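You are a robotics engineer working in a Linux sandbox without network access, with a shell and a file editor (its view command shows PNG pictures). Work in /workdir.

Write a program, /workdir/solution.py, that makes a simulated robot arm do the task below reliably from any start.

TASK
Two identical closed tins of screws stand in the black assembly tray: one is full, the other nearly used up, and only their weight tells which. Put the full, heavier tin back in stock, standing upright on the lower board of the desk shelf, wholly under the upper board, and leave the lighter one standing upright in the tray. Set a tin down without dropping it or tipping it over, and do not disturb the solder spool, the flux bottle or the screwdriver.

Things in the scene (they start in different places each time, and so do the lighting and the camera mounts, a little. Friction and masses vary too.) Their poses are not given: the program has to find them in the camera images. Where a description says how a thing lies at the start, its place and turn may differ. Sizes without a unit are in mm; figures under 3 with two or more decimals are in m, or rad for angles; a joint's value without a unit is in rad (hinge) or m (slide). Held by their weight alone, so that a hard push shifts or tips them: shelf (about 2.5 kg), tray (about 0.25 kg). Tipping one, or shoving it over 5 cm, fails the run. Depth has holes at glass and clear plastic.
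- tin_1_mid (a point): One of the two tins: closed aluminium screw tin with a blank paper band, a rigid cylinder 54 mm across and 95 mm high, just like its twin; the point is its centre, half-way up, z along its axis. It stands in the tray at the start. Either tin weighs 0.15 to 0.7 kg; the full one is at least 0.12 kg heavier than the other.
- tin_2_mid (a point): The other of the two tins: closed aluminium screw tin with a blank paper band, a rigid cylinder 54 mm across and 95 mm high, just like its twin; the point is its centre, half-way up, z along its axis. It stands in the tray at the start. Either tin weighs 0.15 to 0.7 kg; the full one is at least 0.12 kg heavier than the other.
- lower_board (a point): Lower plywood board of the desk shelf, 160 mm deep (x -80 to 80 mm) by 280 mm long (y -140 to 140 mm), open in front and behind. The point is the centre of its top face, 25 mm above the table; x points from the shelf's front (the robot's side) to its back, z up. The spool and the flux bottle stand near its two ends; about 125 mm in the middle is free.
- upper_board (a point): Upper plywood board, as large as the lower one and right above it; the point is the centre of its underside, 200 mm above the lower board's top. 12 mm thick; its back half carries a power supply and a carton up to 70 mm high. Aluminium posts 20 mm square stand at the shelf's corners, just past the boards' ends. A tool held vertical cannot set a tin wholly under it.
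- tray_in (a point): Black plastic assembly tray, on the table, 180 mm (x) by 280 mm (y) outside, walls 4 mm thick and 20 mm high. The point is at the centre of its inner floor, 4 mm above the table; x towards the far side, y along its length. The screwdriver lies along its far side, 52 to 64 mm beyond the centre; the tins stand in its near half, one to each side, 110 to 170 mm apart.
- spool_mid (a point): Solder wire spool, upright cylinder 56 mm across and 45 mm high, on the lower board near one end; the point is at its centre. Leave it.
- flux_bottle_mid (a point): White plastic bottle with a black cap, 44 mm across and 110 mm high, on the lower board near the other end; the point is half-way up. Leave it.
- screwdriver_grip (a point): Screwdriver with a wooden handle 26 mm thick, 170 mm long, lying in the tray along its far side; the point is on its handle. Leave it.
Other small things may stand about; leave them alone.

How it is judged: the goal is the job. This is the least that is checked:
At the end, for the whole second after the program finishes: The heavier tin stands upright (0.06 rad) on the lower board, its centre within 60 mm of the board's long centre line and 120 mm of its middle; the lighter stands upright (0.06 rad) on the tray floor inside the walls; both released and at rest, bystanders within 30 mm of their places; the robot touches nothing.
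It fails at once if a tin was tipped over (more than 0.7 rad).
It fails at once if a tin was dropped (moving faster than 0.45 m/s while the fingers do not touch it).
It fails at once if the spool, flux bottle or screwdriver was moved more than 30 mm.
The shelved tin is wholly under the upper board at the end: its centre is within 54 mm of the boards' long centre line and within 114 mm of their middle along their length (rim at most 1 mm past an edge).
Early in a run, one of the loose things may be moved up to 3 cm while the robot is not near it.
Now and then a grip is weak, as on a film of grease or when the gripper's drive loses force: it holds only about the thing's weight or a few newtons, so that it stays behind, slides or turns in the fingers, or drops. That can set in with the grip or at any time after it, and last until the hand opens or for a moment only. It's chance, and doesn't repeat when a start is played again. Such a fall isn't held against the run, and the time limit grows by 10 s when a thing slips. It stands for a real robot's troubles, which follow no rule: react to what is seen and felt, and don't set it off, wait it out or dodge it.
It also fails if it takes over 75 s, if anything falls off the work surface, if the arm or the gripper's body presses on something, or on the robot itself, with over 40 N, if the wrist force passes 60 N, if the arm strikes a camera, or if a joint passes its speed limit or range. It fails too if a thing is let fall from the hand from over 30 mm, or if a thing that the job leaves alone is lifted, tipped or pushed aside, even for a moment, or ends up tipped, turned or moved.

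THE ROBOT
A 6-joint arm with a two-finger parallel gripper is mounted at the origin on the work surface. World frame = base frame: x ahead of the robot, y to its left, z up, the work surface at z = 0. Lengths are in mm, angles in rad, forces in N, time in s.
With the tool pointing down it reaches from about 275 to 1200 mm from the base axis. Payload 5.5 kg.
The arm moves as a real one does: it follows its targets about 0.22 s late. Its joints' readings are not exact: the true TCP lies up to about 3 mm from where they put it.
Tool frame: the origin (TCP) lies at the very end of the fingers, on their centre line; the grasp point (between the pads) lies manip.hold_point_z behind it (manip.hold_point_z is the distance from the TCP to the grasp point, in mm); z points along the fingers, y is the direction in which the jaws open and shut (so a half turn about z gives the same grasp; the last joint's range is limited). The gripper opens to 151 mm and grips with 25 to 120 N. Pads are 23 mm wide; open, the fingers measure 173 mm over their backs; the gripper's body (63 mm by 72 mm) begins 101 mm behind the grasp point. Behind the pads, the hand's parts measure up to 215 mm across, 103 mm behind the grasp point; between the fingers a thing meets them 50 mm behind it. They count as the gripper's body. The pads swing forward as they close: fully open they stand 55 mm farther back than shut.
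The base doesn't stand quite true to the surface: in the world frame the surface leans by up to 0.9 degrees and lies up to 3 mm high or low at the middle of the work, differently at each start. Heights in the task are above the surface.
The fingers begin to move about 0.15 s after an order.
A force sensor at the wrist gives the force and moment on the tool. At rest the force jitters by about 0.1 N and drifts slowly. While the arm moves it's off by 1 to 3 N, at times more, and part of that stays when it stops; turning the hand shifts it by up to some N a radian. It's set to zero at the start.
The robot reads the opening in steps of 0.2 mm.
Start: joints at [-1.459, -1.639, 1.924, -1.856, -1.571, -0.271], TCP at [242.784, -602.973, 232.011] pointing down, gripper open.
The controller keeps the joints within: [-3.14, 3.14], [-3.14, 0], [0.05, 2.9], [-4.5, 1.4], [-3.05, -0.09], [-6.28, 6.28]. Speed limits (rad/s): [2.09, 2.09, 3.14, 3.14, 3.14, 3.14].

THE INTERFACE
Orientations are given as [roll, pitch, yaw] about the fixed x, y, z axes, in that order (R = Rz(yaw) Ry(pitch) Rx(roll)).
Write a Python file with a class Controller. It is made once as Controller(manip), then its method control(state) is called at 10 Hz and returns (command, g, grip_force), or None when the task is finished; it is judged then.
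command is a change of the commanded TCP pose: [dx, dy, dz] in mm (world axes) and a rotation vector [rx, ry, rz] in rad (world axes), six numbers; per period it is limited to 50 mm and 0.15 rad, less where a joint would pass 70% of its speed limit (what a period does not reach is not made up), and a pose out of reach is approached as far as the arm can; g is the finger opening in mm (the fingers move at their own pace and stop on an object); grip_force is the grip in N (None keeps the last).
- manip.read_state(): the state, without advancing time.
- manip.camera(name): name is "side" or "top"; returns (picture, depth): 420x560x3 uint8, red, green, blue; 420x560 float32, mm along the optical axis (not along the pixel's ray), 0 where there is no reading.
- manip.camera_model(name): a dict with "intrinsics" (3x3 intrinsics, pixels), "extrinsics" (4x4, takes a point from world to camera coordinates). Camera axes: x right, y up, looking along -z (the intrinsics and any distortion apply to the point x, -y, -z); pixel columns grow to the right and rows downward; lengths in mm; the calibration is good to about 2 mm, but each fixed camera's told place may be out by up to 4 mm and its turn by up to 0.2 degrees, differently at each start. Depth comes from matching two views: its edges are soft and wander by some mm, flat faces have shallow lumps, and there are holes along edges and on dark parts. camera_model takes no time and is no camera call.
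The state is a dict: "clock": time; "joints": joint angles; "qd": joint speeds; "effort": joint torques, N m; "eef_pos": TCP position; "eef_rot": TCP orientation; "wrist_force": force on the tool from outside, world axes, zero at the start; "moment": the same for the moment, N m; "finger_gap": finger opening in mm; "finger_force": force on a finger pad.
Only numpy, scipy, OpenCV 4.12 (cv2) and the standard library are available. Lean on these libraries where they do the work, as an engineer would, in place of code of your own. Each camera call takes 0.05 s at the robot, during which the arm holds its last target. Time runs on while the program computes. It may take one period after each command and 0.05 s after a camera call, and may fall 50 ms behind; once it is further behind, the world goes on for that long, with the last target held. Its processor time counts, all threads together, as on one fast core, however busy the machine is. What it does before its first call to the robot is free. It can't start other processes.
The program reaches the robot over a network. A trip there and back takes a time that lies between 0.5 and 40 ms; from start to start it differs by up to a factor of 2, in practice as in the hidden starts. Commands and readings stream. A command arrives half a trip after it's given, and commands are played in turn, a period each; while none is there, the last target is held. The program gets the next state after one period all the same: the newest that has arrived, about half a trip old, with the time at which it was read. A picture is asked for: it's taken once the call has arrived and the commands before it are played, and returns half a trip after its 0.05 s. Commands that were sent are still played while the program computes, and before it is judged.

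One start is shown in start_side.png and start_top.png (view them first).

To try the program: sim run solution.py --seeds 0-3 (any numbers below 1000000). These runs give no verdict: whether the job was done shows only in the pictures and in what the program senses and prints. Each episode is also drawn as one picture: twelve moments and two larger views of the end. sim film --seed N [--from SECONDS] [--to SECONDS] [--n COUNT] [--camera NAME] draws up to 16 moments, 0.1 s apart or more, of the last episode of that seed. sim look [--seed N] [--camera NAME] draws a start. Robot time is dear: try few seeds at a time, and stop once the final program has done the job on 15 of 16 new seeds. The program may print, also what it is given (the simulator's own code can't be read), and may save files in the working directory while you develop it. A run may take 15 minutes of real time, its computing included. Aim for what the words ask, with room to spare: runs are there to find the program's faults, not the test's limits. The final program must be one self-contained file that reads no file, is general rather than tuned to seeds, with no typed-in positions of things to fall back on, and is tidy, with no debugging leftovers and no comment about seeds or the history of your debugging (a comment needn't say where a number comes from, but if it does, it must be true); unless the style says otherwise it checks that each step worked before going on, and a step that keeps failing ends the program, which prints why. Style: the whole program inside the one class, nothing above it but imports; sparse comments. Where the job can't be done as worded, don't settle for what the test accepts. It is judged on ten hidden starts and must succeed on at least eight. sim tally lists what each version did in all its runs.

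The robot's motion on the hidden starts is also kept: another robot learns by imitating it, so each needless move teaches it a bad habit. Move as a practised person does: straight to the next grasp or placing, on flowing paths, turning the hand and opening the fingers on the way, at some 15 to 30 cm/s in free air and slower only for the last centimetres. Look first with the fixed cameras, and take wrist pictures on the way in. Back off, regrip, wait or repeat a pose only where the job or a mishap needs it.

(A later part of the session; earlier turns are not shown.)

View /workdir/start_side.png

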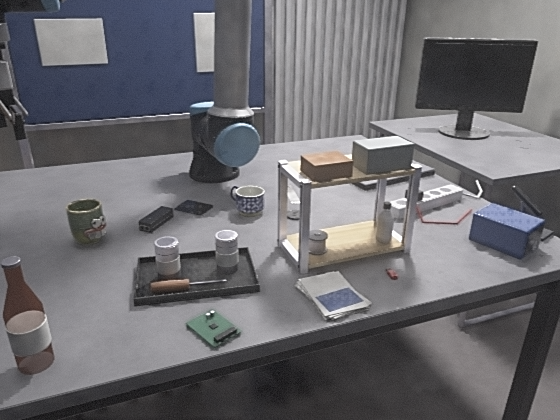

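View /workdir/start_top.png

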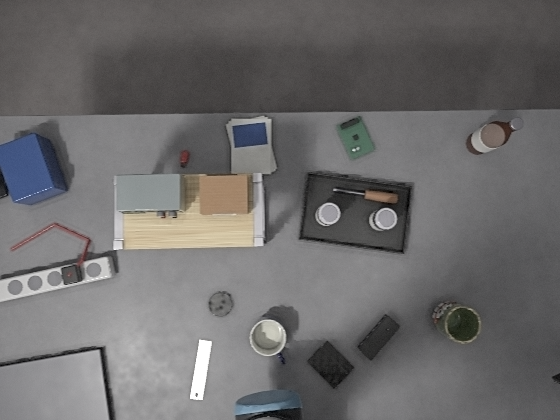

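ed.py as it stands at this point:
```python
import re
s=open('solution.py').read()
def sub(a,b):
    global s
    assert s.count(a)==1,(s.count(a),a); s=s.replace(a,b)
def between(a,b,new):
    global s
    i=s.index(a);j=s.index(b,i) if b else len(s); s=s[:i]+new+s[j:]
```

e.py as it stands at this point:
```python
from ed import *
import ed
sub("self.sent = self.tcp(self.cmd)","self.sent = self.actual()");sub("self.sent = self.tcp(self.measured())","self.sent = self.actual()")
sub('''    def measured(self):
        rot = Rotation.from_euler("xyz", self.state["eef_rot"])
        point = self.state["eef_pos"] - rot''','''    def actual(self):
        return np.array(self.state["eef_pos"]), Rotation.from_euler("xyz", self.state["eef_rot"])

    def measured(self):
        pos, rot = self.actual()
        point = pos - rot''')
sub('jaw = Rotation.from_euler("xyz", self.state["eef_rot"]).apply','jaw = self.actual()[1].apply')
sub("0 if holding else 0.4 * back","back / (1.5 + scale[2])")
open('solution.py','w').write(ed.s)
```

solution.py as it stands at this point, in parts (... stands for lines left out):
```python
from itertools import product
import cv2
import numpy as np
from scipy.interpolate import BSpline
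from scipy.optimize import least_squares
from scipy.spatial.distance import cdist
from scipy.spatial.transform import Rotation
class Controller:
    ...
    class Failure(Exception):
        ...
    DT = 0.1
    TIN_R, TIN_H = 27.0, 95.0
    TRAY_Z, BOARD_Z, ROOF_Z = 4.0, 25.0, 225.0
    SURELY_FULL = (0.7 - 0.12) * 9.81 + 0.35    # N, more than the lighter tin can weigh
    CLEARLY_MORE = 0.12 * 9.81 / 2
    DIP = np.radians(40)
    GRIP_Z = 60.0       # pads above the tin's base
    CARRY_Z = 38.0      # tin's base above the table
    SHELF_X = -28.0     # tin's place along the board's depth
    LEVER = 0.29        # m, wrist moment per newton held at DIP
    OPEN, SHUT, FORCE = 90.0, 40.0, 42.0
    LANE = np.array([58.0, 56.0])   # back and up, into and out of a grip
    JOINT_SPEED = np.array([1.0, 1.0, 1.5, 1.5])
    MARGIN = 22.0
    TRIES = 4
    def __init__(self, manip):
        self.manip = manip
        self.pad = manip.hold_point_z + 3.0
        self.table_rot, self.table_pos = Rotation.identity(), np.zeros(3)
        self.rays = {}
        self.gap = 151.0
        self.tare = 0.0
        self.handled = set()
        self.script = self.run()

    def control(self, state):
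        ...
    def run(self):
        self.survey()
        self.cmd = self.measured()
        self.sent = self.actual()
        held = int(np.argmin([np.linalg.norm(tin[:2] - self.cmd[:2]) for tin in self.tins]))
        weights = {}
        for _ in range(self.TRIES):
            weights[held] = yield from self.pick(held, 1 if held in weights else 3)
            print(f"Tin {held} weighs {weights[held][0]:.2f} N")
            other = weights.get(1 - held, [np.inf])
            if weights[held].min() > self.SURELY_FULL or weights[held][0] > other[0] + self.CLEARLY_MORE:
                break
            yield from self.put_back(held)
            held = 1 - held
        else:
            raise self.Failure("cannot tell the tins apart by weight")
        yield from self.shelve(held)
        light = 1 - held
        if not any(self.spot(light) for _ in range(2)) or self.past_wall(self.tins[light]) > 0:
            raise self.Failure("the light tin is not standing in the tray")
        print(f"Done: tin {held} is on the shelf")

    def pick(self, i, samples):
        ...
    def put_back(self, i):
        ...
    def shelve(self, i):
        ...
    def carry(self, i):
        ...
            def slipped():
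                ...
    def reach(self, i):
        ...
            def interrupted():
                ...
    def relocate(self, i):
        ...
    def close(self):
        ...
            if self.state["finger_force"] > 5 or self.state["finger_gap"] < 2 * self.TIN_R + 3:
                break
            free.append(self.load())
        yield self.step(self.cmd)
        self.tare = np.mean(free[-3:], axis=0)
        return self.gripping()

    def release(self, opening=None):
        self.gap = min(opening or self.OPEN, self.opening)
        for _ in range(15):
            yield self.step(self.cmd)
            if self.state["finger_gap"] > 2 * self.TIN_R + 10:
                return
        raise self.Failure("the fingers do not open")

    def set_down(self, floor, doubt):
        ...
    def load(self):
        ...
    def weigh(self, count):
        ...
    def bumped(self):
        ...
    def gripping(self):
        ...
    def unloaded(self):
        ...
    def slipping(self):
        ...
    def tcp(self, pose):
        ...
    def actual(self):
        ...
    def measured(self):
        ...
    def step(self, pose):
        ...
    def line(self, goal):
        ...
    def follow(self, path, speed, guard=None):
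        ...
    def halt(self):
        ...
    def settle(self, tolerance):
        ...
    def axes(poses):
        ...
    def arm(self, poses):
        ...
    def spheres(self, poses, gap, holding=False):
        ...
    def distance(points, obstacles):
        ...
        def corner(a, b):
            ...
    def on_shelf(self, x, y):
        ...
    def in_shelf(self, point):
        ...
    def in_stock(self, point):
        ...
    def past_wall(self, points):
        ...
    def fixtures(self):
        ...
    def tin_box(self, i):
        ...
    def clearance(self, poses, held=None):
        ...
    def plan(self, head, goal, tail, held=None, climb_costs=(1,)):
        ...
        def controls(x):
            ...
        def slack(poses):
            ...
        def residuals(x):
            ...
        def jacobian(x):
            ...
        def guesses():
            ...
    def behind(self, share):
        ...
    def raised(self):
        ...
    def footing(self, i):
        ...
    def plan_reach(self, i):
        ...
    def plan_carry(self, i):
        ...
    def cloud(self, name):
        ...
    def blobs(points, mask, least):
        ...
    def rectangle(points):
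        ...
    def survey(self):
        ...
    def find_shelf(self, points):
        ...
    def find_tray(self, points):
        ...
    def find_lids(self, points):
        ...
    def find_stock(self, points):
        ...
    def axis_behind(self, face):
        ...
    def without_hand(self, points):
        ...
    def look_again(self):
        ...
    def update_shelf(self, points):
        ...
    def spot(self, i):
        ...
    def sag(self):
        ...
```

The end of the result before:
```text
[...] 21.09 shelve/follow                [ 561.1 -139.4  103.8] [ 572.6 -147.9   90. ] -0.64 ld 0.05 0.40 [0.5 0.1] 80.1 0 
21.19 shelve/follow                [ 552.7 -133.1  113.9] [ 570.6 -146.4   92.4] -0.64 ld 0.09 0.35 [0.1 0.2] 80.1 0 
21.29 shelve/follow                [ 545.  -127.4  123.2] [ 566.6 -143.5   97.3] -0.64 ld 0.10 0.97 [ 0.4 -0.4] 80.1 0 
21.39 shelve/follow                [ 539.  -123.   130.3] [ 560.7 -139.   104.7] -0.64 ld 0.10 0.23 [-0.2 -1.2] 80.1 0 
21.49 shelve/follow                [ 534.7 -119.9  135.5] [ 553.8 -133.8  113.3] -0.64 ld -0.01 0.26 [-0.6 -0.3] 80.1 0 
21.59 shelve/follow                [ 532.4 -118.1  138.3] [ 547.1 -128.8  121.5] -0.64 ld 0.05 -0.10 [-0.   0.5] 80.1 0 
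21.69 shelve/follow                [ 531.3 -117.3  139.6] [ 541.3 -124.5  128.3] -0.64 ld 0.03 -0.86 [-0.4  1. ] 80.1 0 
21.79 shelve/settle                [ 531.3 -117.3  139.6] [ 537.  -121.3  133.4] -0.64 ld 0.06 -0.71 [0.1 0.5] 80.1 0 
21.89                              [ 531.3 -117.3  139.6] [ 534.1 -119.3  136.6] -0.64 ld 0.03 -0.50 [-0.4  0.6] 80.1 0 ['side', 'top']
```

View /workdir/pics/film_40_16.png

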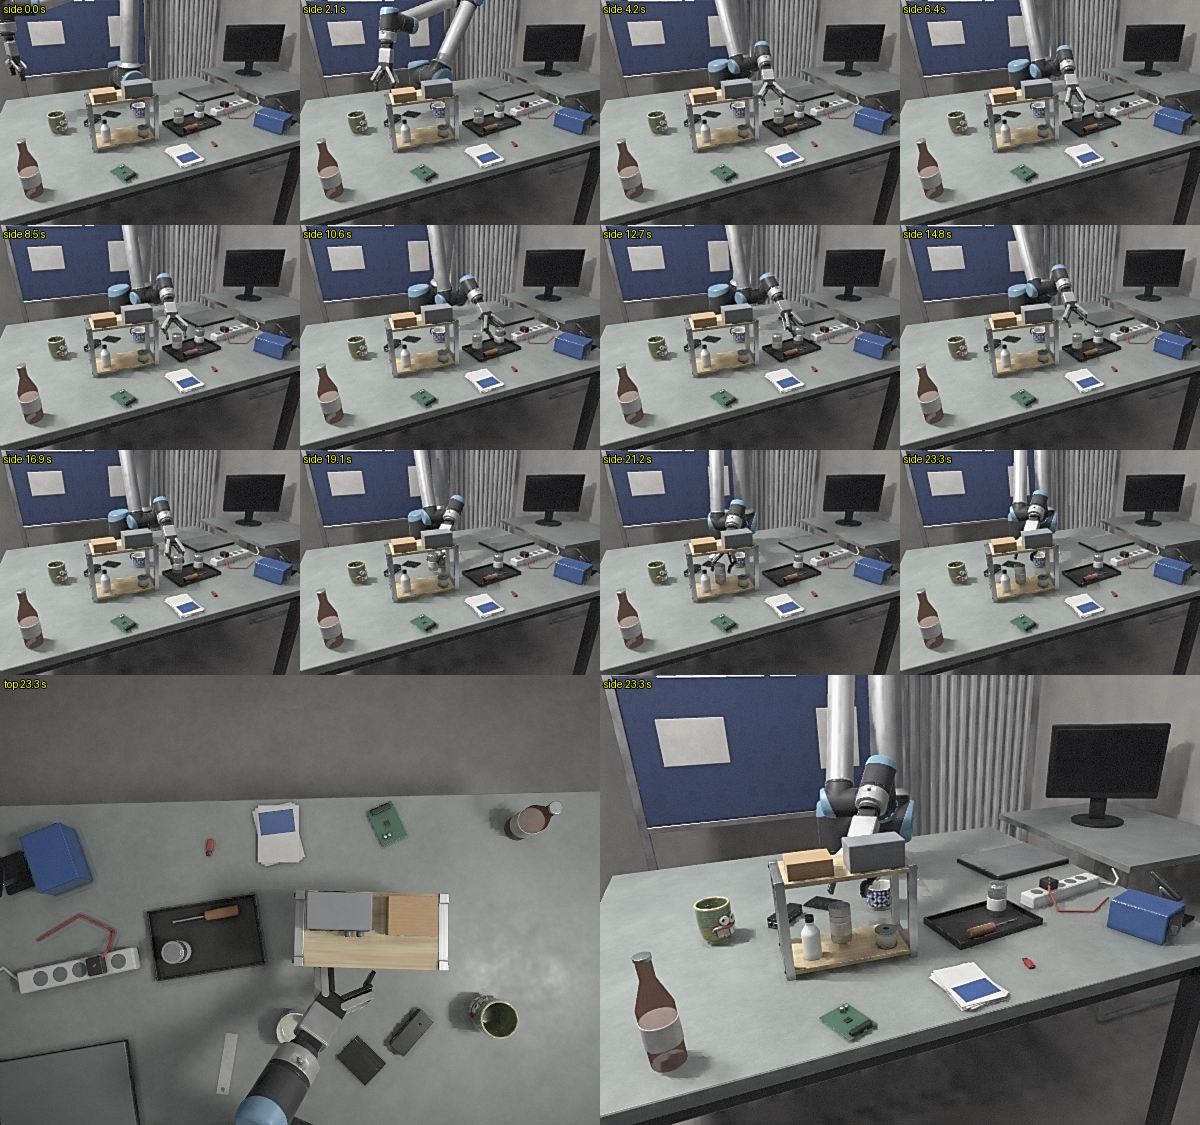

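```bash
cd /workdir; cp solution.py dev_solution.txt; cat > e.py <<'E'
from ed import *
import ed
ed.s=''.join(l for l in ed.s.splitlines(True) if 'DBG' not in l and 'self.dbg' not in l)
sub('''        print(f"Done: tin {held} is on the shelf")''','''        x, y = self.in_shelf(self.tins[held])
        print(f"Done: tin {held} stands at ({x:.0f}, {y:.0f}) mm on the lower board")''')
sub("        self.gap = 151.0\n","        self.gap = self.opening = self.OPEN\n")
sub('''    def release(self, opening=None):
        self.gap = min(opening or self.OPEN, self.opening)''','''    def release(self, opening=OPEN):
        self.gap = min(opening, self.opening)''')
open('solution.py','w').write(ed.s)
E
python3 e.py; awk 'length>120' solution.py; sed -n 55,215p solution.py; sed -n 285,345p solution.py; sim run solution.py --seeds 100-107
```

```text
            print(f"Stopped: {reason}")
            return None

    # ---- the job ----

    def run(self):
        self.survey()
        self.cmd = self.measured()
        self.sent = self.actual()
        held = int(np.argmin([np.linalg.norm(tin[:2] - self.cmd[:2]) for tin in self.tins]))
        weights = {}
        for _ in range(self.TRIES):
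            weights[held] = yield from self.pick(held, 1 if held in weights else 3)
            print(f"Tin {held} weighs {weights[held][0]:.2f} N")
            other = weights.get(1 - held, [np.inf])
            if weights[held].min() > self.SURELY_FULL or weights[held][0] > other[0] + self.CLEARLY_MORE:
                break
            yield from self.put_back(held)
            held = 1 - held
        else:
            raise self.Failure("cannot tell the tins apart by weight")
        yield from self.shelve(held)
        light = 1 - held
        if not any(self.spot(light) for _ in range(2)) or self.past_wall(self.tins[light]) > 0:
            raise self.Failure("the light tin is not standing in the tray")
        x, y = self.in_shelf(self.tins[held])
        print(f"Done: tin {held} stands at ({x:.0f}, {y:.0f}) mm on the lower board")

    def pick(self, i, samples):
        """Grips a tin, lifts it to carrying height and returns its weight."""
        for _ in range(self.TRIES):
            yield from self.reach(i)
            if (yield from self.close()):
                self.hang = self.cmd[2] - self.tins[i][2]
                yield from self.follow(self.line(self.raised()), 120)
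                self.update_shelf(self.without_hand(self.cloud("top")))
                self.find_stock(self.cloud("side"))
                yield from self.settle(2.0)
                weight = yield from self.weigh(samples)
                self.weight, self.droop = weight[0], max(self.sag(), 0.0)
                if self.weight > 1.0 and self.droop < 9 and not self.slipping():
                    return weight
                print("The tin slipped on lifting")
                self.weight = (self.load() - self.tare)[0]
                if self.weight > 1.0 and self.droop < 28:
                    yield from self.set_down(self.tins[i][2] + self.droop, 4.0)
            yield from self.release()
            yield from self.relocate(i)
        raise self.Failure("could not get a firm hold of a tin")

    def put_back(self, i):
        felt = yield from self.set_down(self.tins[i][2], 1.0 + self.droop)
        yield from self.release()
        self.handled.add(i)
        if not felt:
            yield from self.relocate(i)

    def shelve(self, i):
        for _ in range(self.TRIES):
            if (yield from self.carry(i)):
                yield from self.set_down(self.BOARD_Z, 4.0)
            yield from self.release(80)
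            self.tins[i][:2] = self.cmd[:2]
            if self.in_stock(self.cmd):
                yield from self.follow(self.line(self.behind(0.9)), 160)
                yield from self.settle(5.0)
            yield from self.relocate(i)
            if self.in_stock(self.tins[i]) and self.tins[i][2] == self.BOARD_Z:
                return
            yield from self.pick(i, 1)
        raise self.Failure("could not bring the tin onto the shelf")

    def carry(self, i):
        """Takes the held tin to its place; False if it came to rest on the way."""
        for _ in range(self.TRIES):
            route, looked = self.plan_carry(i), False

            def slipped():
                nonlocal looked
                x, y = self.in_shelf(self.measured())
                if looked or abs(y - self.slot) > 170 or x < -175 or self.slipping():
                    return self.slipping()
                looked = True
                sag = self.sag()
                if 5 < sag < 14:
                    self.hang += sag
                    route[:, 2] += sag
                return sag >= 14 or self.slipping()

            if (yield from self.follow(route, 190, slipped)):
                return True
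            print("The tin slipped on the way")
            yield from self.halt()
            sag = self.sag()
            if self.slipping() and self.gripping() and self.cmd[2] - self.hang - sag > 10:
                # Perched on the tray's wall or the board's edge, it would topple if let go there.
                footing = self.footing(i)
                yield from self.follow(self.line(np.r_[self.cmd[:2], footing[2:]]), 70)
                yield from self.follow(self.line(footing), 70)
                yield from self.settle(1.5)
                yield from self.weigh(2)
            if self.slipping():
                return False
            self.hang += np.clip(sag, 0, 30)
            yield from self.follow(self.line(self.raised()), 120)
        raise self.Failure("the tin keeps slipping")

    def reach(self, i):
        for _ in range(self.TRIES):
            spacing = np.linalg.norm((self.tins[0] - self.tins[1])[:2])
            self.gap = self.opening = float(np.clip(spacing - 14, 68, self.OPEN))
            path = self.plan_reach(i)
            length = np.linalg.norm(path[-1, :3] - path[0, :3])
            looks = [560] if length > 650 else []
            if length > 70 and i not in self.handled:
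                looks.insert(0, 105)

            def interrupted():
                if looks and np.linalg.norm(self.cmd[:3] - path[-1, :3]) < looks[-1]:
                    looks.pop()
                    return self.look_again()
                return self.bumped()

            if (yield from self.follow(path, 270, interrupted)):
                return
            if self.bumped():
                print("The hand touched something")
                yield from self.halt()
                yield from self.follow(self.line(self.behind(0.5)), 120)
                yield from self.settle(3.0)
                self.handled.clear()
                self.look_again()
            else:
                print("Something has moved")
        raise self.Failure("could not reach a tin")

    def relocate(self, i):
        """Finds a tin that the hand has just let go of."""
        for _ in range(self.TRIES):
            if self.spot(i):
                return
            yield from self.follow(self.line(self.behind(0.35)), 120)
            yield from self.settle(3.0)
        raise self.Failure("lost sight of a tin, or it has fallen over")

    def close(self):
        yield from self.settle(5.0)
        self.gap = self.SHUT
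        free = [self.load()]
        for _ in range(15):
            yield self.step(self.cmd)
            if self.state["finger_force"] > 5 or self.state["finger_gap"] < 2 * self.TIN_R + 3:
                break
            free.append(self.load())
        yield self.step(self.cmd)
        self.tare = np.mean(free[-3:], axis=0)
        return self.gripping()

    def release(self, opening=OPEN):
        self.gap = min(opening, self.opening)
        for _ in range(15):

    def line(self, goal):
        return np.linspace(self.cmd, goal, 30)

    def follow(self, path, speed, guard=None):
        """Runs along the path within speed and acceleration limits; False if the guard stopped it."""
        d = np.diff(path, axis=0)
        turning = np.max(np.c_[np.abs(np.diff(self.arm(path)[0], axis=0)) / self.JOINT_SPEED,
                               np.hypot(d[:, 3], d[:, 4]) / 0.9], axis=1)
        ds = np.maximum(np.linalg.norm(d[:, :3], axis=1), speed * turning) + 1e-4
        s = np.r_[0, np.cumsum(ds)]
        bend = np.linalg.norm(np.diff(d[:, :3] / ds[:, None], axis=0), axis=1) / ds[1:]
        cap = np.r_[0, np.minimum(speed ** 2, 650 / (bend + 1e-9)), 0]
        ahead = s - s[:, None]
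        v = np.sqrt((cap + 2 * np.where(ahead > 0, 350 * ahead, -550 * ahead)).min(1))
        t = np.r_[0, np.cumsum(2 * ds / (v[1:] + v[:-1]))]
        for now in np.linspace(0, t[-1], int(np.ceil(t[-1] / self.DT)) + 1)[1:]:
            yield self.step([np.interp(now, t, column) for column in path.T])
            if guard and guard():
                return False
        return True

    def halt(self):
        """Cancels the motion that is still under way."""
        here = self.measured()
        for _ in range(5):
            ahead = here - self.cmd
            swing = np.abs(self.arm(here)[0] - self.arm(self.cmd)[0]) / self.JOINT_SPEED
            periods = max(1, np.linalg.norm(ahead[:3]) / 45, abs(ahead[3]) / 0.13, swing.max() / 0.13)
            yield self.step(self.cmd + ahead / periods)

    def settle(self, tolerance):
        for tick in range(20):
            if np.linalg.norm((self.measured() - self.cmd)[:3]) < tolerance:
                return
            if tick == 9 and not self.bumped():
                self.sent = self.actual()   # a clipped command is not made up by the arm
            yield self.step(self.cmd)
        raise self.Failure("the arm does not reach its target")

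    # ---- planning ----

    @staticmethod
    def axes(poses):
        c, s, dip = np.cos(poses[..., 3]), np.sin(poses[..., 3]), poses[..., 4]
        return (np.stack([c * np.cos(dip), s * np.cos(dip), -np.sin(dip)], -1),
                np.stack([-s, c, 0 * c], -1))

    def arm(self, poses):
        """First four joint angles of the UR10e (up to offsets), wrist radius and shoulder-wrist span."""
        along, _ = self.axes(poses)
        wrist = poses[..., :3] - (399 - self.pad) * along
        radius = np.hypot(wrist[..., 0], wrist[..., 1])
        base = np.arctan2(wrist[..., 1], wrist[..., 0]) - np.arcsin(174 / np.maximum(radius, 180))
        tilt = np.arctan2(along[..., 0] * np.cos(base) + along[..., 1] * np.sin(base), -along[..., 2])
        ahead = np.sqrt(np.maximum(radius, 180) ** 2 - 174 ** 2) - 120 * np.cos(tilt)
        above = wrist[..., 2] - 120 * np.sin(tilt) - 181
        span = np.hypot(ahead, above)
        fold = np.arccos(np.minimum(span / 1184, 1))
        rise = np.arctan2(above, ahead)
        return np.stack([base, rise + fold, 2 * fold, tilt - rise + fold], -1), radius, span
seed 100: ran (24.03 s)
  peaks (forces smoothed over 0.04 s; joint_speed as a share of its limit): {'wrist_N': 7.95, 'joint_speed': 0.45}
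  printed:
    Tin 1 weighs 5.84 N
    Tin 0 weighs 1.88 N
    Tin 1 weighs 5.79 N
    Done: tin 1 stands at (-24, 9) mm on the lower board
seed 101: ran (19.64 s)
  peaks (forces smoothed over 0.04 s; joint_speed as a share of its limit): {'wrist_N': 16.37, 'joint_speed': 0.5}
  printed:
    Tin 0 weighs 2.56 N
    Tin 1 weighs 5.17 N
    Done: tin 1 stands at (-26, 8) mm on the lower board
seed 102: ran (17.09 s)
  peaks (forces smoothed over 0.04 s; joint_speed as a share of its limit): {'wrist_N': 19.25, 'joint_speed': 0.43}
  printed:
    Tin 0 weighs 3.19 N
    Tin 1 weighs 5.67 N
    Done: tin 1 stands at (-27, -8) mm on the lower board
seed 103: ran (25.56 s)
  peaks (forces smoothed over 0.04 s; joint_speed as a share of its limit): {'wrist_N': 8.48, 'joint_speed': 0.47}
  printed:
    Tin 0 weighs 5.78 N
    Tin 1 weighs 2.22 N
    Tin 0 weighs 5.86 N
    The tin slipped on the way
    Done: tin 0 stands at (-33, 9) mm on the lower board
seed 104: ran (17.69 s)
  peaks (forces smoothed over 0.04 s; joint_speed as a share of its limit): {'wrist_N': 18.61, 'joint_speed': 0.42}
  printed:
    Tin 0 weighs 2.90 N
    Tin 1 weighs 6.38 N
    Done: tin 1 stands at (-29, -4) mm on the lower board
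seed 105: ran (23.8 s, 0.05 s of it while the program computed)
  peaks (forces smoothed over 0.04 s; joint_speed as a share of its limit): {'wrist_N': 19.5, 'joint_speed': 0.38}
  printed:
    Tin 1 weighs 5.33 N
    Tin 0 weighs 2.73 N
    Tin 1 weighs 5.26 N
    Done: tin 1 stands at (-30, -3) mm on the lower board
seed 106: ran (24.29 s)
  peaks (forces smoothed over 0.04 s; joint_speed as a share of its limit): {'wrist_N': 11.66, 'joint_speed': 0.45}
  printed:
    Tin 0 weighs 5.49 N
    Tin 1 weighs 3.22 N
    Tin 0 weighs 5.53 N
    Done: tin 0 stands at (-27, 4) mm on the lower board
seed 107: ran (17.87 s)
  peaks (forces smoothed over 0.04 s; joint_speed as a share of its limit): {'wrist_N': 9.1, 'joint_speed': 0.46}
  printed:
    Tin 1 weighs 2.36 N
    Tin 0 weighs 4.85 N
    Done: tin 0 stands at (-33, 20) mm on the lower board
seed 100 drawn, picture: /workdir/pics/film_48_100.png
seed 101 drawn, picture: /workdir/pics/film_48_101.png
seed 102 drawn, picture: /workdir/pics/film_48_102.png
seed 103 drawn, picture: /workdir/pics/film_48_103.png
seed 104 drawn, picture: /workdir/pics/film_48_104.png
seed 105 drawn, picture: /workdir/pics/film_48_105.png
seed 106 drawn, picture: /workdir/pics/film_48_106.png
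seed 107 drawn, picture: /workdir/pics/film_48_107.png
8 run
```

```bash
cd /workdir; sim run solution.py --seeds 108-115; python3 - <<'E'
import cv2,glob,numpy as np
for k,r in enumerate((range(100,108),range(108,116))):
    ims=[]
    for s in r:
        im=cv2.imread(sorted(glob.glob(f'pics/film_*_{s}.png'))[-1]);a=np.hstack([im[800:1060,60:520],im[800:1060,700:1140]]);cv2.putText(a,str(s),(5,20),0,.7,(0,255,255),2);ims.append(a)
    cv2.imwrite(f'end{k}.png',np.vstack([np.hstack(ims[i:i+2]) for i in range(0,8,2)]))
E
```

View /workdir/end0.png

View /workdir/end1.png

```text
seed 108: ran (12.13 s, 0.05 s of it while the program computed)
  peaks (forces smoothed over 0.04 s; joint_speed as a share of its limit): {'wrist_N': 6.92, 'joint_speed': 0.49}
  printed:
    Tin 1 weighs 6.21 N
    Done: tin 1 stands at (-23, 15) mm on the lower board
seed 109: ran (23.63 s, 0.05 s of it while the program computed)
  peaks (forces smoothed over 0.04 s; joint_speed as a share of its limit): {'wrist_N': 11.37, 'joint_speed': 0.46}
  printed:
    Tin 0 weighs 5.98 N
    Tin 1 weighs 2.19 N
    Tin 0 weighs 5.27 N
    Done: tin 0 stands at (-29, 18) mm on the lower board
seed 110: ran (23.39 s)
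  peaks (forces smoothed over 0.04 s; joint_speed as a share of its limit): {'wrist_N': 10.05, 'joint_speed': 0.48}
  printed:
    Tin 1 weighs 5.46 N
    Tin 0 weighs 2.13 N
    Tin 1 weighs 5.48 N
    Done: tin 1 stands at (-15, -10) mm on the lower board
seed 111: ran (17.38 s)
  peaks (forces smoothed over 0.04 s; joint_speed as a share of its limit): {'wrist_N': 12.69, 'joint_speed': 0.46}
  printed:
    Tin 1 weighs 2.02 N
    Tin 0 weighs 6.34 N
    Done: tin 0 stands at (-25, 12) mm on the lower board
seed 112: ran (17.37 s)
  peaks (forces smoothed over 0.04 s; joint_speed as a share of its limit): {'wrist_N': 15.56, 'joint_speed': 0.45}
  printed:
    Tin 0 weighs 2.56 N
    Tin 1 weighs 5.87 N
    Done: tin 1 stands at (-28, 1) mm on the lower board
seed 113: ran (19.79 s)
  peaks (forces smoothed over 0.04 s; joint_speed as a share of its limit): {'wrist_N': 18.75, 'joint_speed': 0.46}
  printed:
    The tin slipped on lifting
    Tin 0 weighs 1.91 N
    Tin 1 weighs 5.99 N
    Done: tin 1 stands at (-31, -5) mm on the lower board
seed 114: ran (13.72 s)
  peaks (forces smoothed over 0.04 s; joint_speed as a share of its limit): {'wrist_N': 10.02, 'joint_speed': 0.5}
  printed:
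    Tin 1 weighs 6.86 N
    Done: tin 1 stands at (-25, 15) mm on the lower board
seed 115: ran (19.23 s)
  peaks (forces smoothed over 0.04 s; joint_speed as a share of its limit): {'wrist_N': 15.32, 'joint_speed': 0.45}
  printed:
    Tin 1 weighs 2.49 N
    Tin 0 weighs 5.16 N
    Done: tin 0 stands at (-28, -5) mm on the lower board
seed 108 drawn, picture: /workdir/pics/film_56_108.png
seed 109 drawn, picture: /workdir/pics/film_56_109.png
seed 110 drawn, picture: /workdir/pics/film_56_110.png
seed 111 drawn, picture: /workdir/pics/film_56_111.png
seed 112 drawn, picture: /workdir/pics/film_56_112.png
seed 113 drawn, picture: /workdir/pics/film_56_113.png
seed 114 drawn, picture: /workdir/pics/film_56_114.png
seed 115 drawn, picture: /workdir/pics/film_56_115.png
8 run
```

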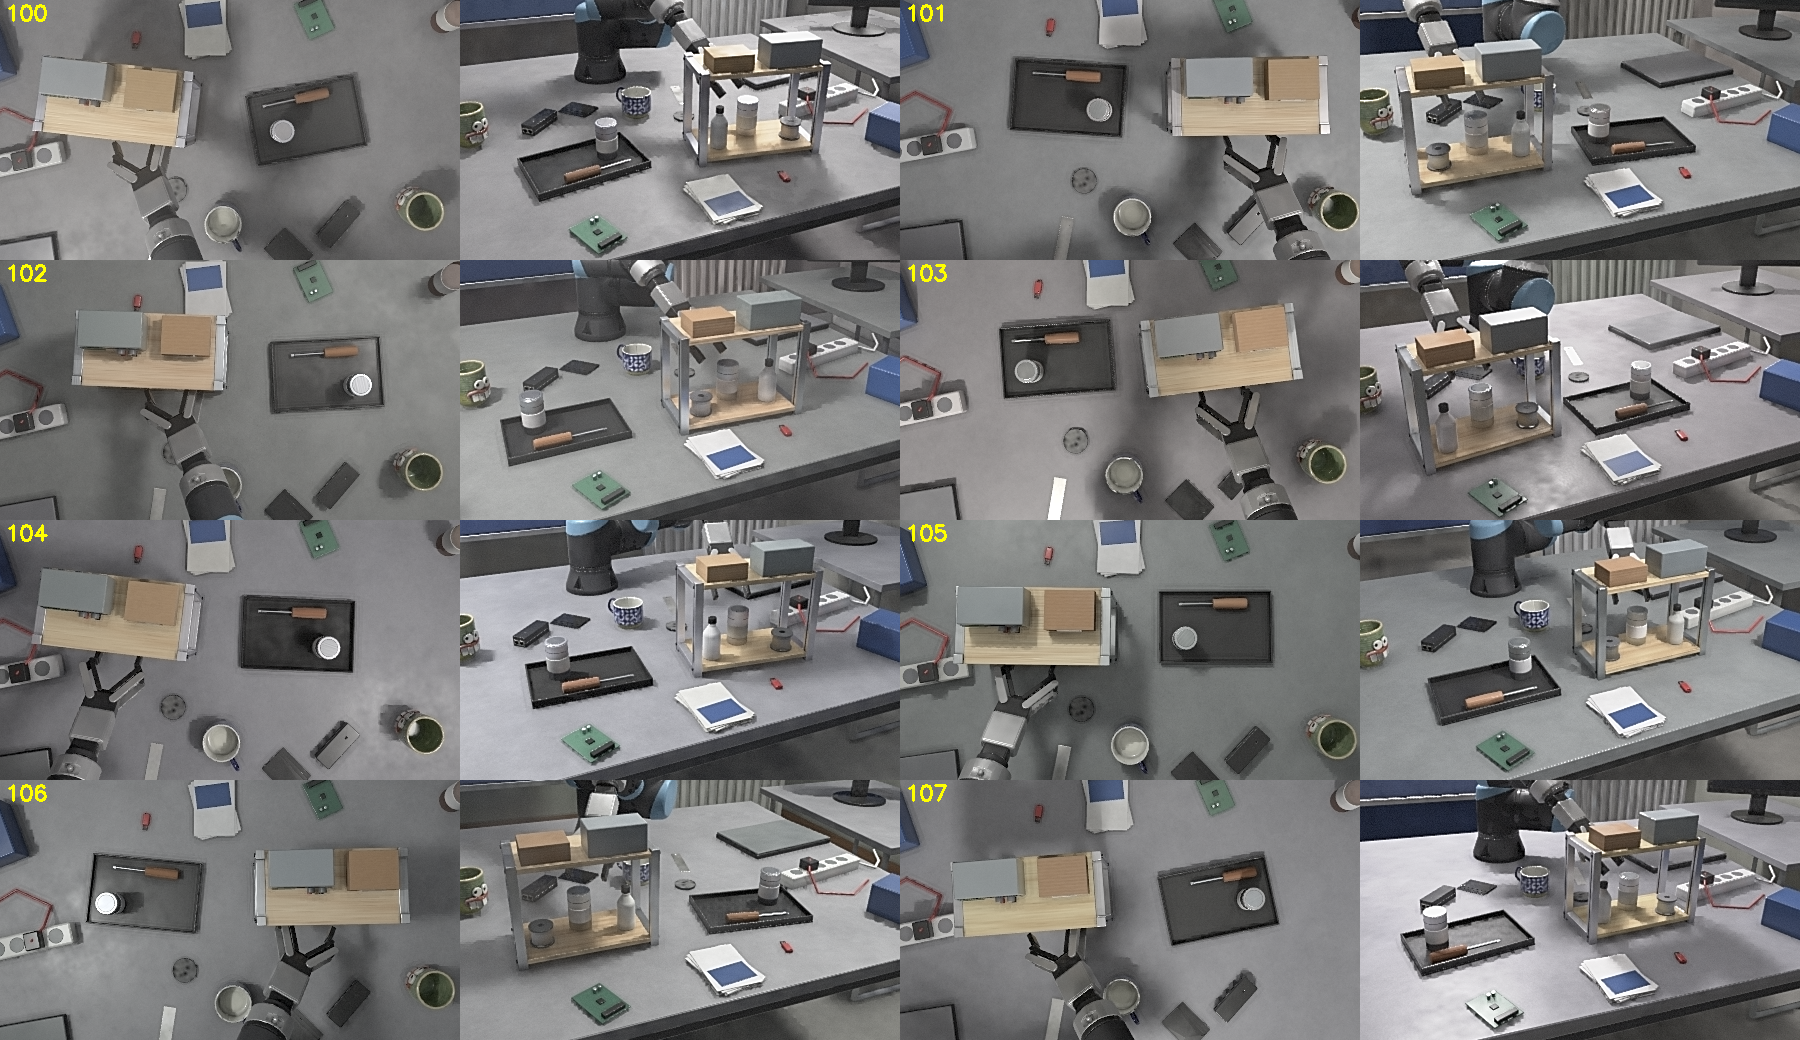

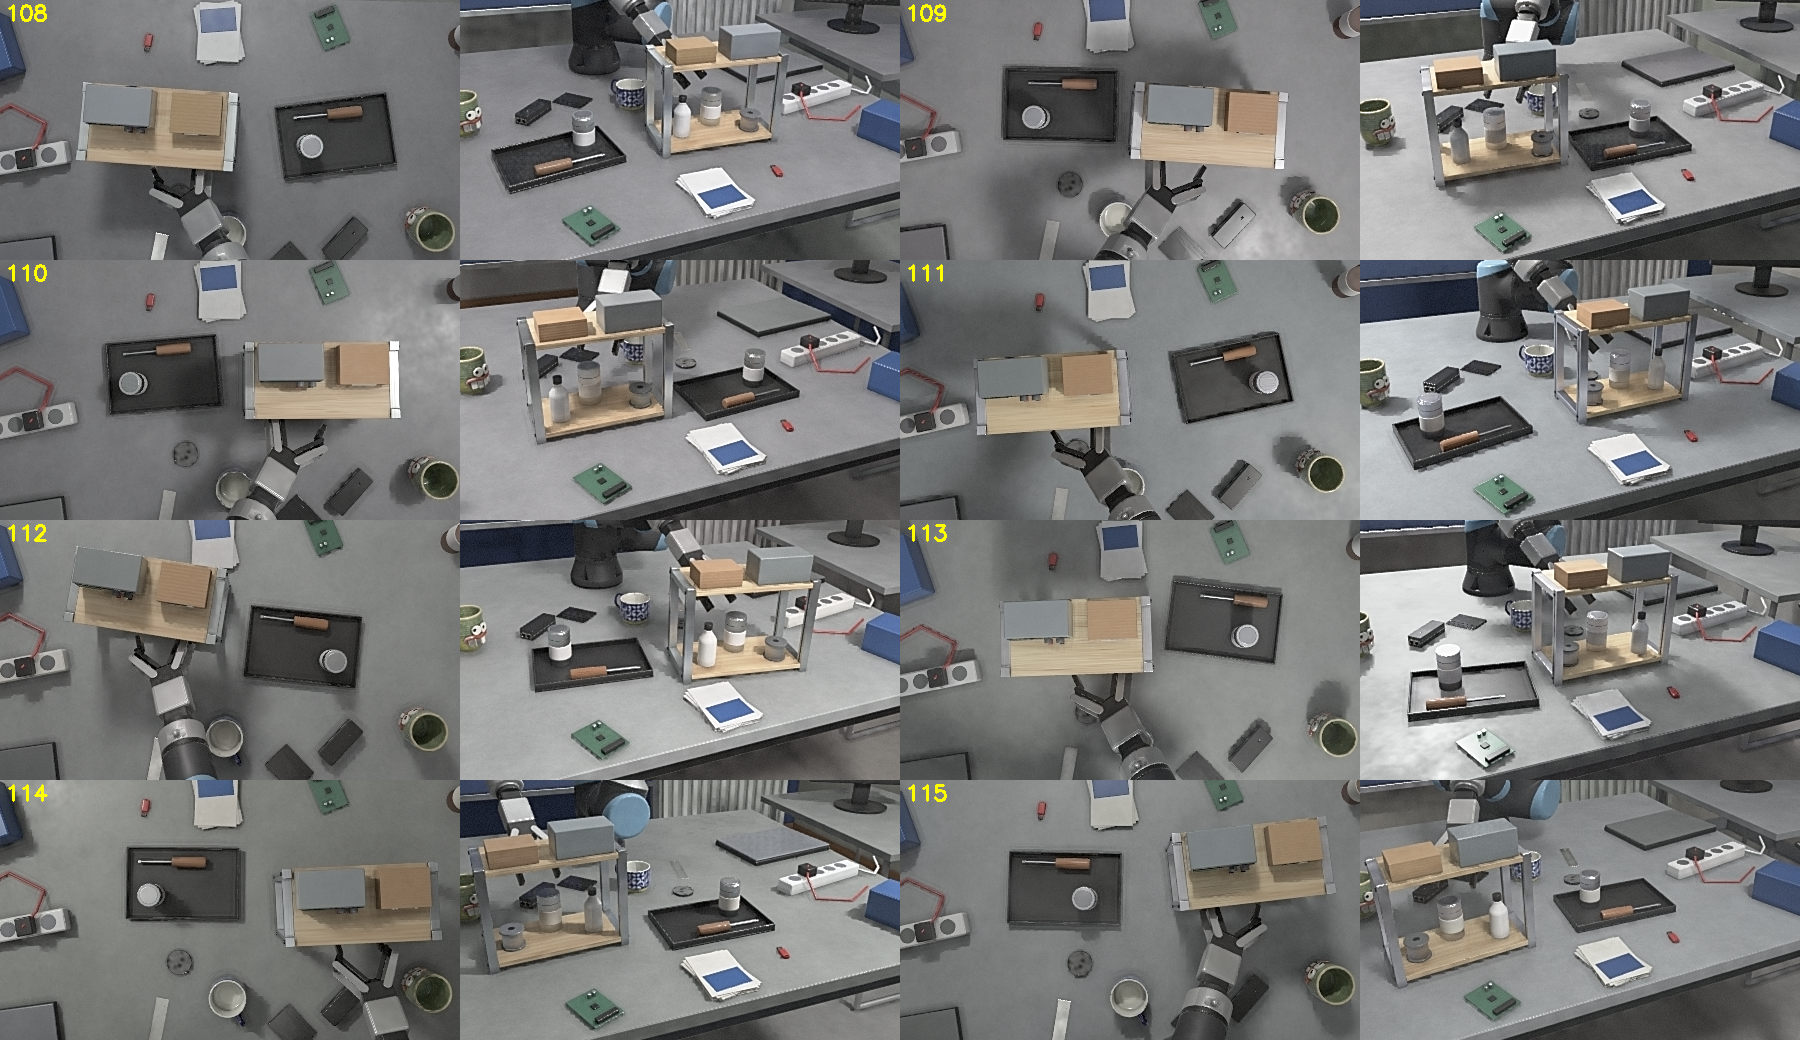

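```bash
cd /workdir; sim film --seed 109 --from 15 --to 20 --n 12 --camera top; sim film --seed 103 --from 17 --to 23 --n 12 --camera side; sim tally; grep -n -i -E "dbg|seed|open\(" solution.py; wc -l solution.py; ls pics | grep part
```

```text
picture: /workdir/pics/part_1_109.png
picture: /workdir/pics/part_2_103.png
version 1, grab.py: 12 runs, on seeds 0-11; peak wrist force 0 N, highest fall 0 mm, largest shift of a thing to be left alone 0 mm
version 2, exp1.py: 1 runs, on seeds 0; peak wrist force 19 N, highest fall 0 mm, largest shift of a thing to be left alone 0 mm
version 3, dbg.py: 4 runs, on seeds 0-3; peak wrist force 16 N, highest fall 0 mm, largest shift of a thing to be left alone 0 mm
version 4, inj.py: 4 runs, on seeds 4-7; peak wrist force 18 N, highest fall 0 mm, largest shift of a thing to be left alone 0 mm
version 5, inj.py: 4 runs, on seeds 8-11; peak wrist force 17 N, highest fall 27 mm, largest shift of a thing to be left alone 151 mm
version 6, inj.py: 4 runs, on seeds 8-11; peak wrist force 17 N, highest fall 0 mm, largest shift of a thing to be left alone 21 mm
version 7, inj.py: 4 runs, on seeds 12-15; peak wrist force 42 N, highest fall 0 mm, largest shift of a thing to be left alone 21 mm
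version 8, inj.py: 4 runs, on seeds 1,9,12,15; peak wrist force 19 N, highest fall 10 mm, largest shift of a thing to be left alone 78 mm
version 9, inj.py: 3 runs, on seeds 16-18; peak wrist force 12 N, highest fall 0 mm, largest shift of a thing to be left alone 0 mm
version 10, solution.py as it stands: 16 runs, on seeds 100-115; peak wrist force 20 N, highest fall 0 mm, largest shift of a thing to be left alone 0 mm
694 solution.py
part_0_12.png
part_1_109.png
part_2_103.png
```

View /workdir/pics/part_1_109.png

View /workdir/pics/part_2_103.png

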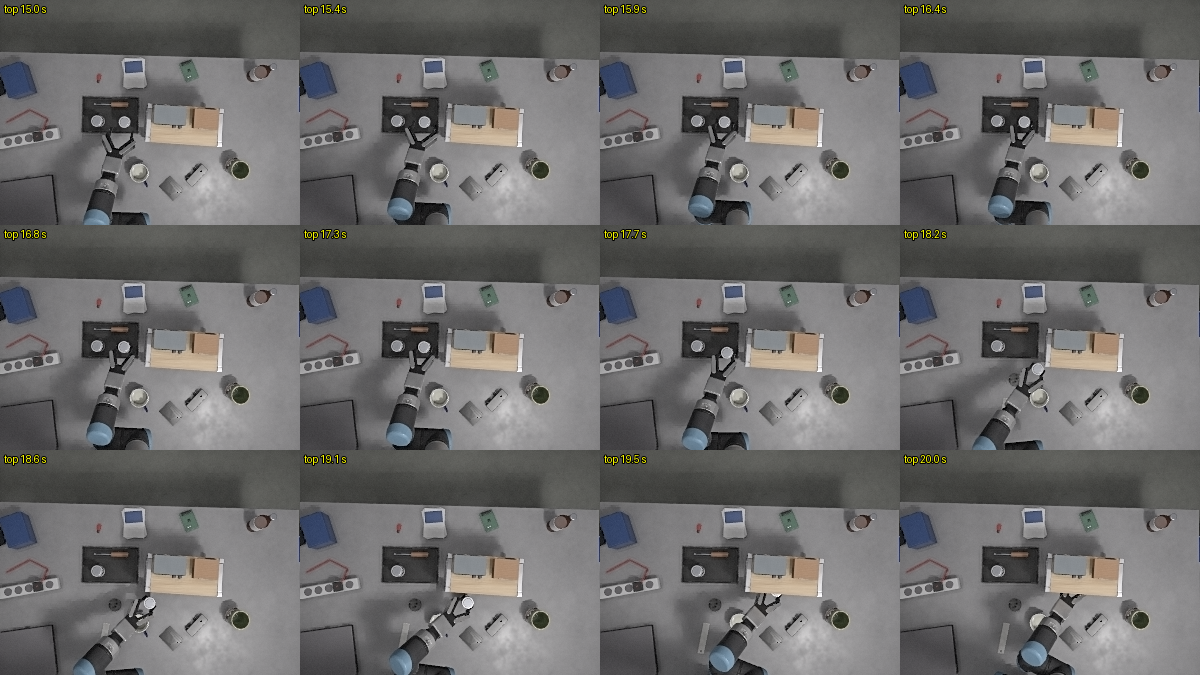

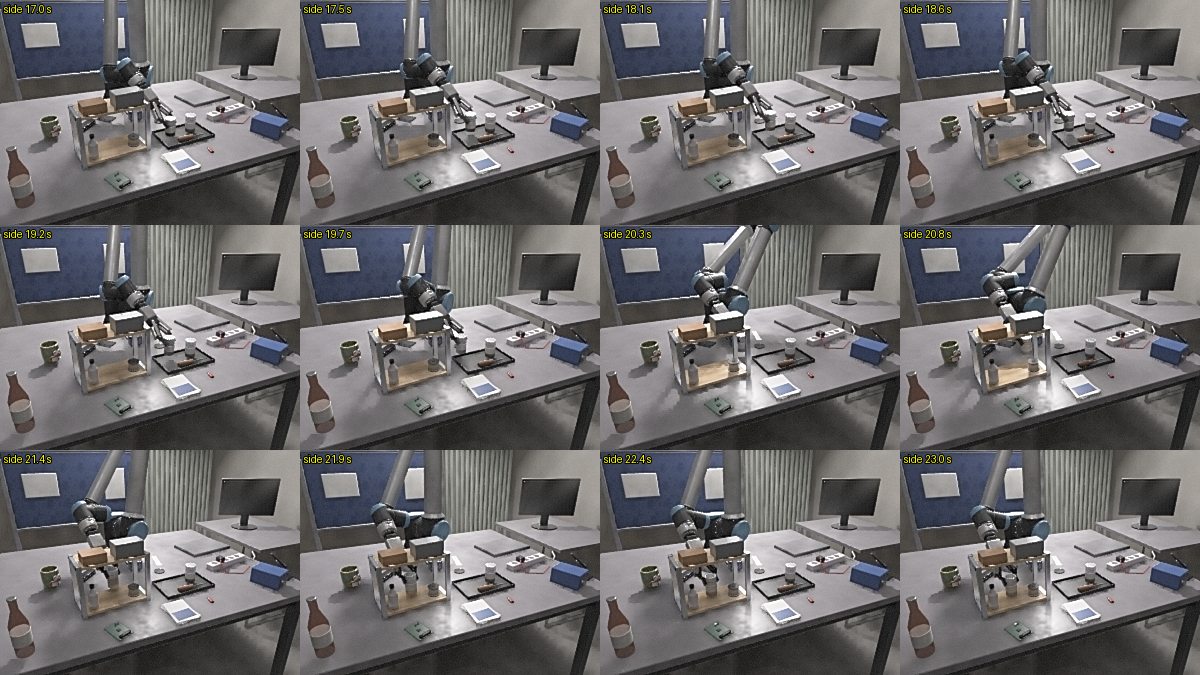

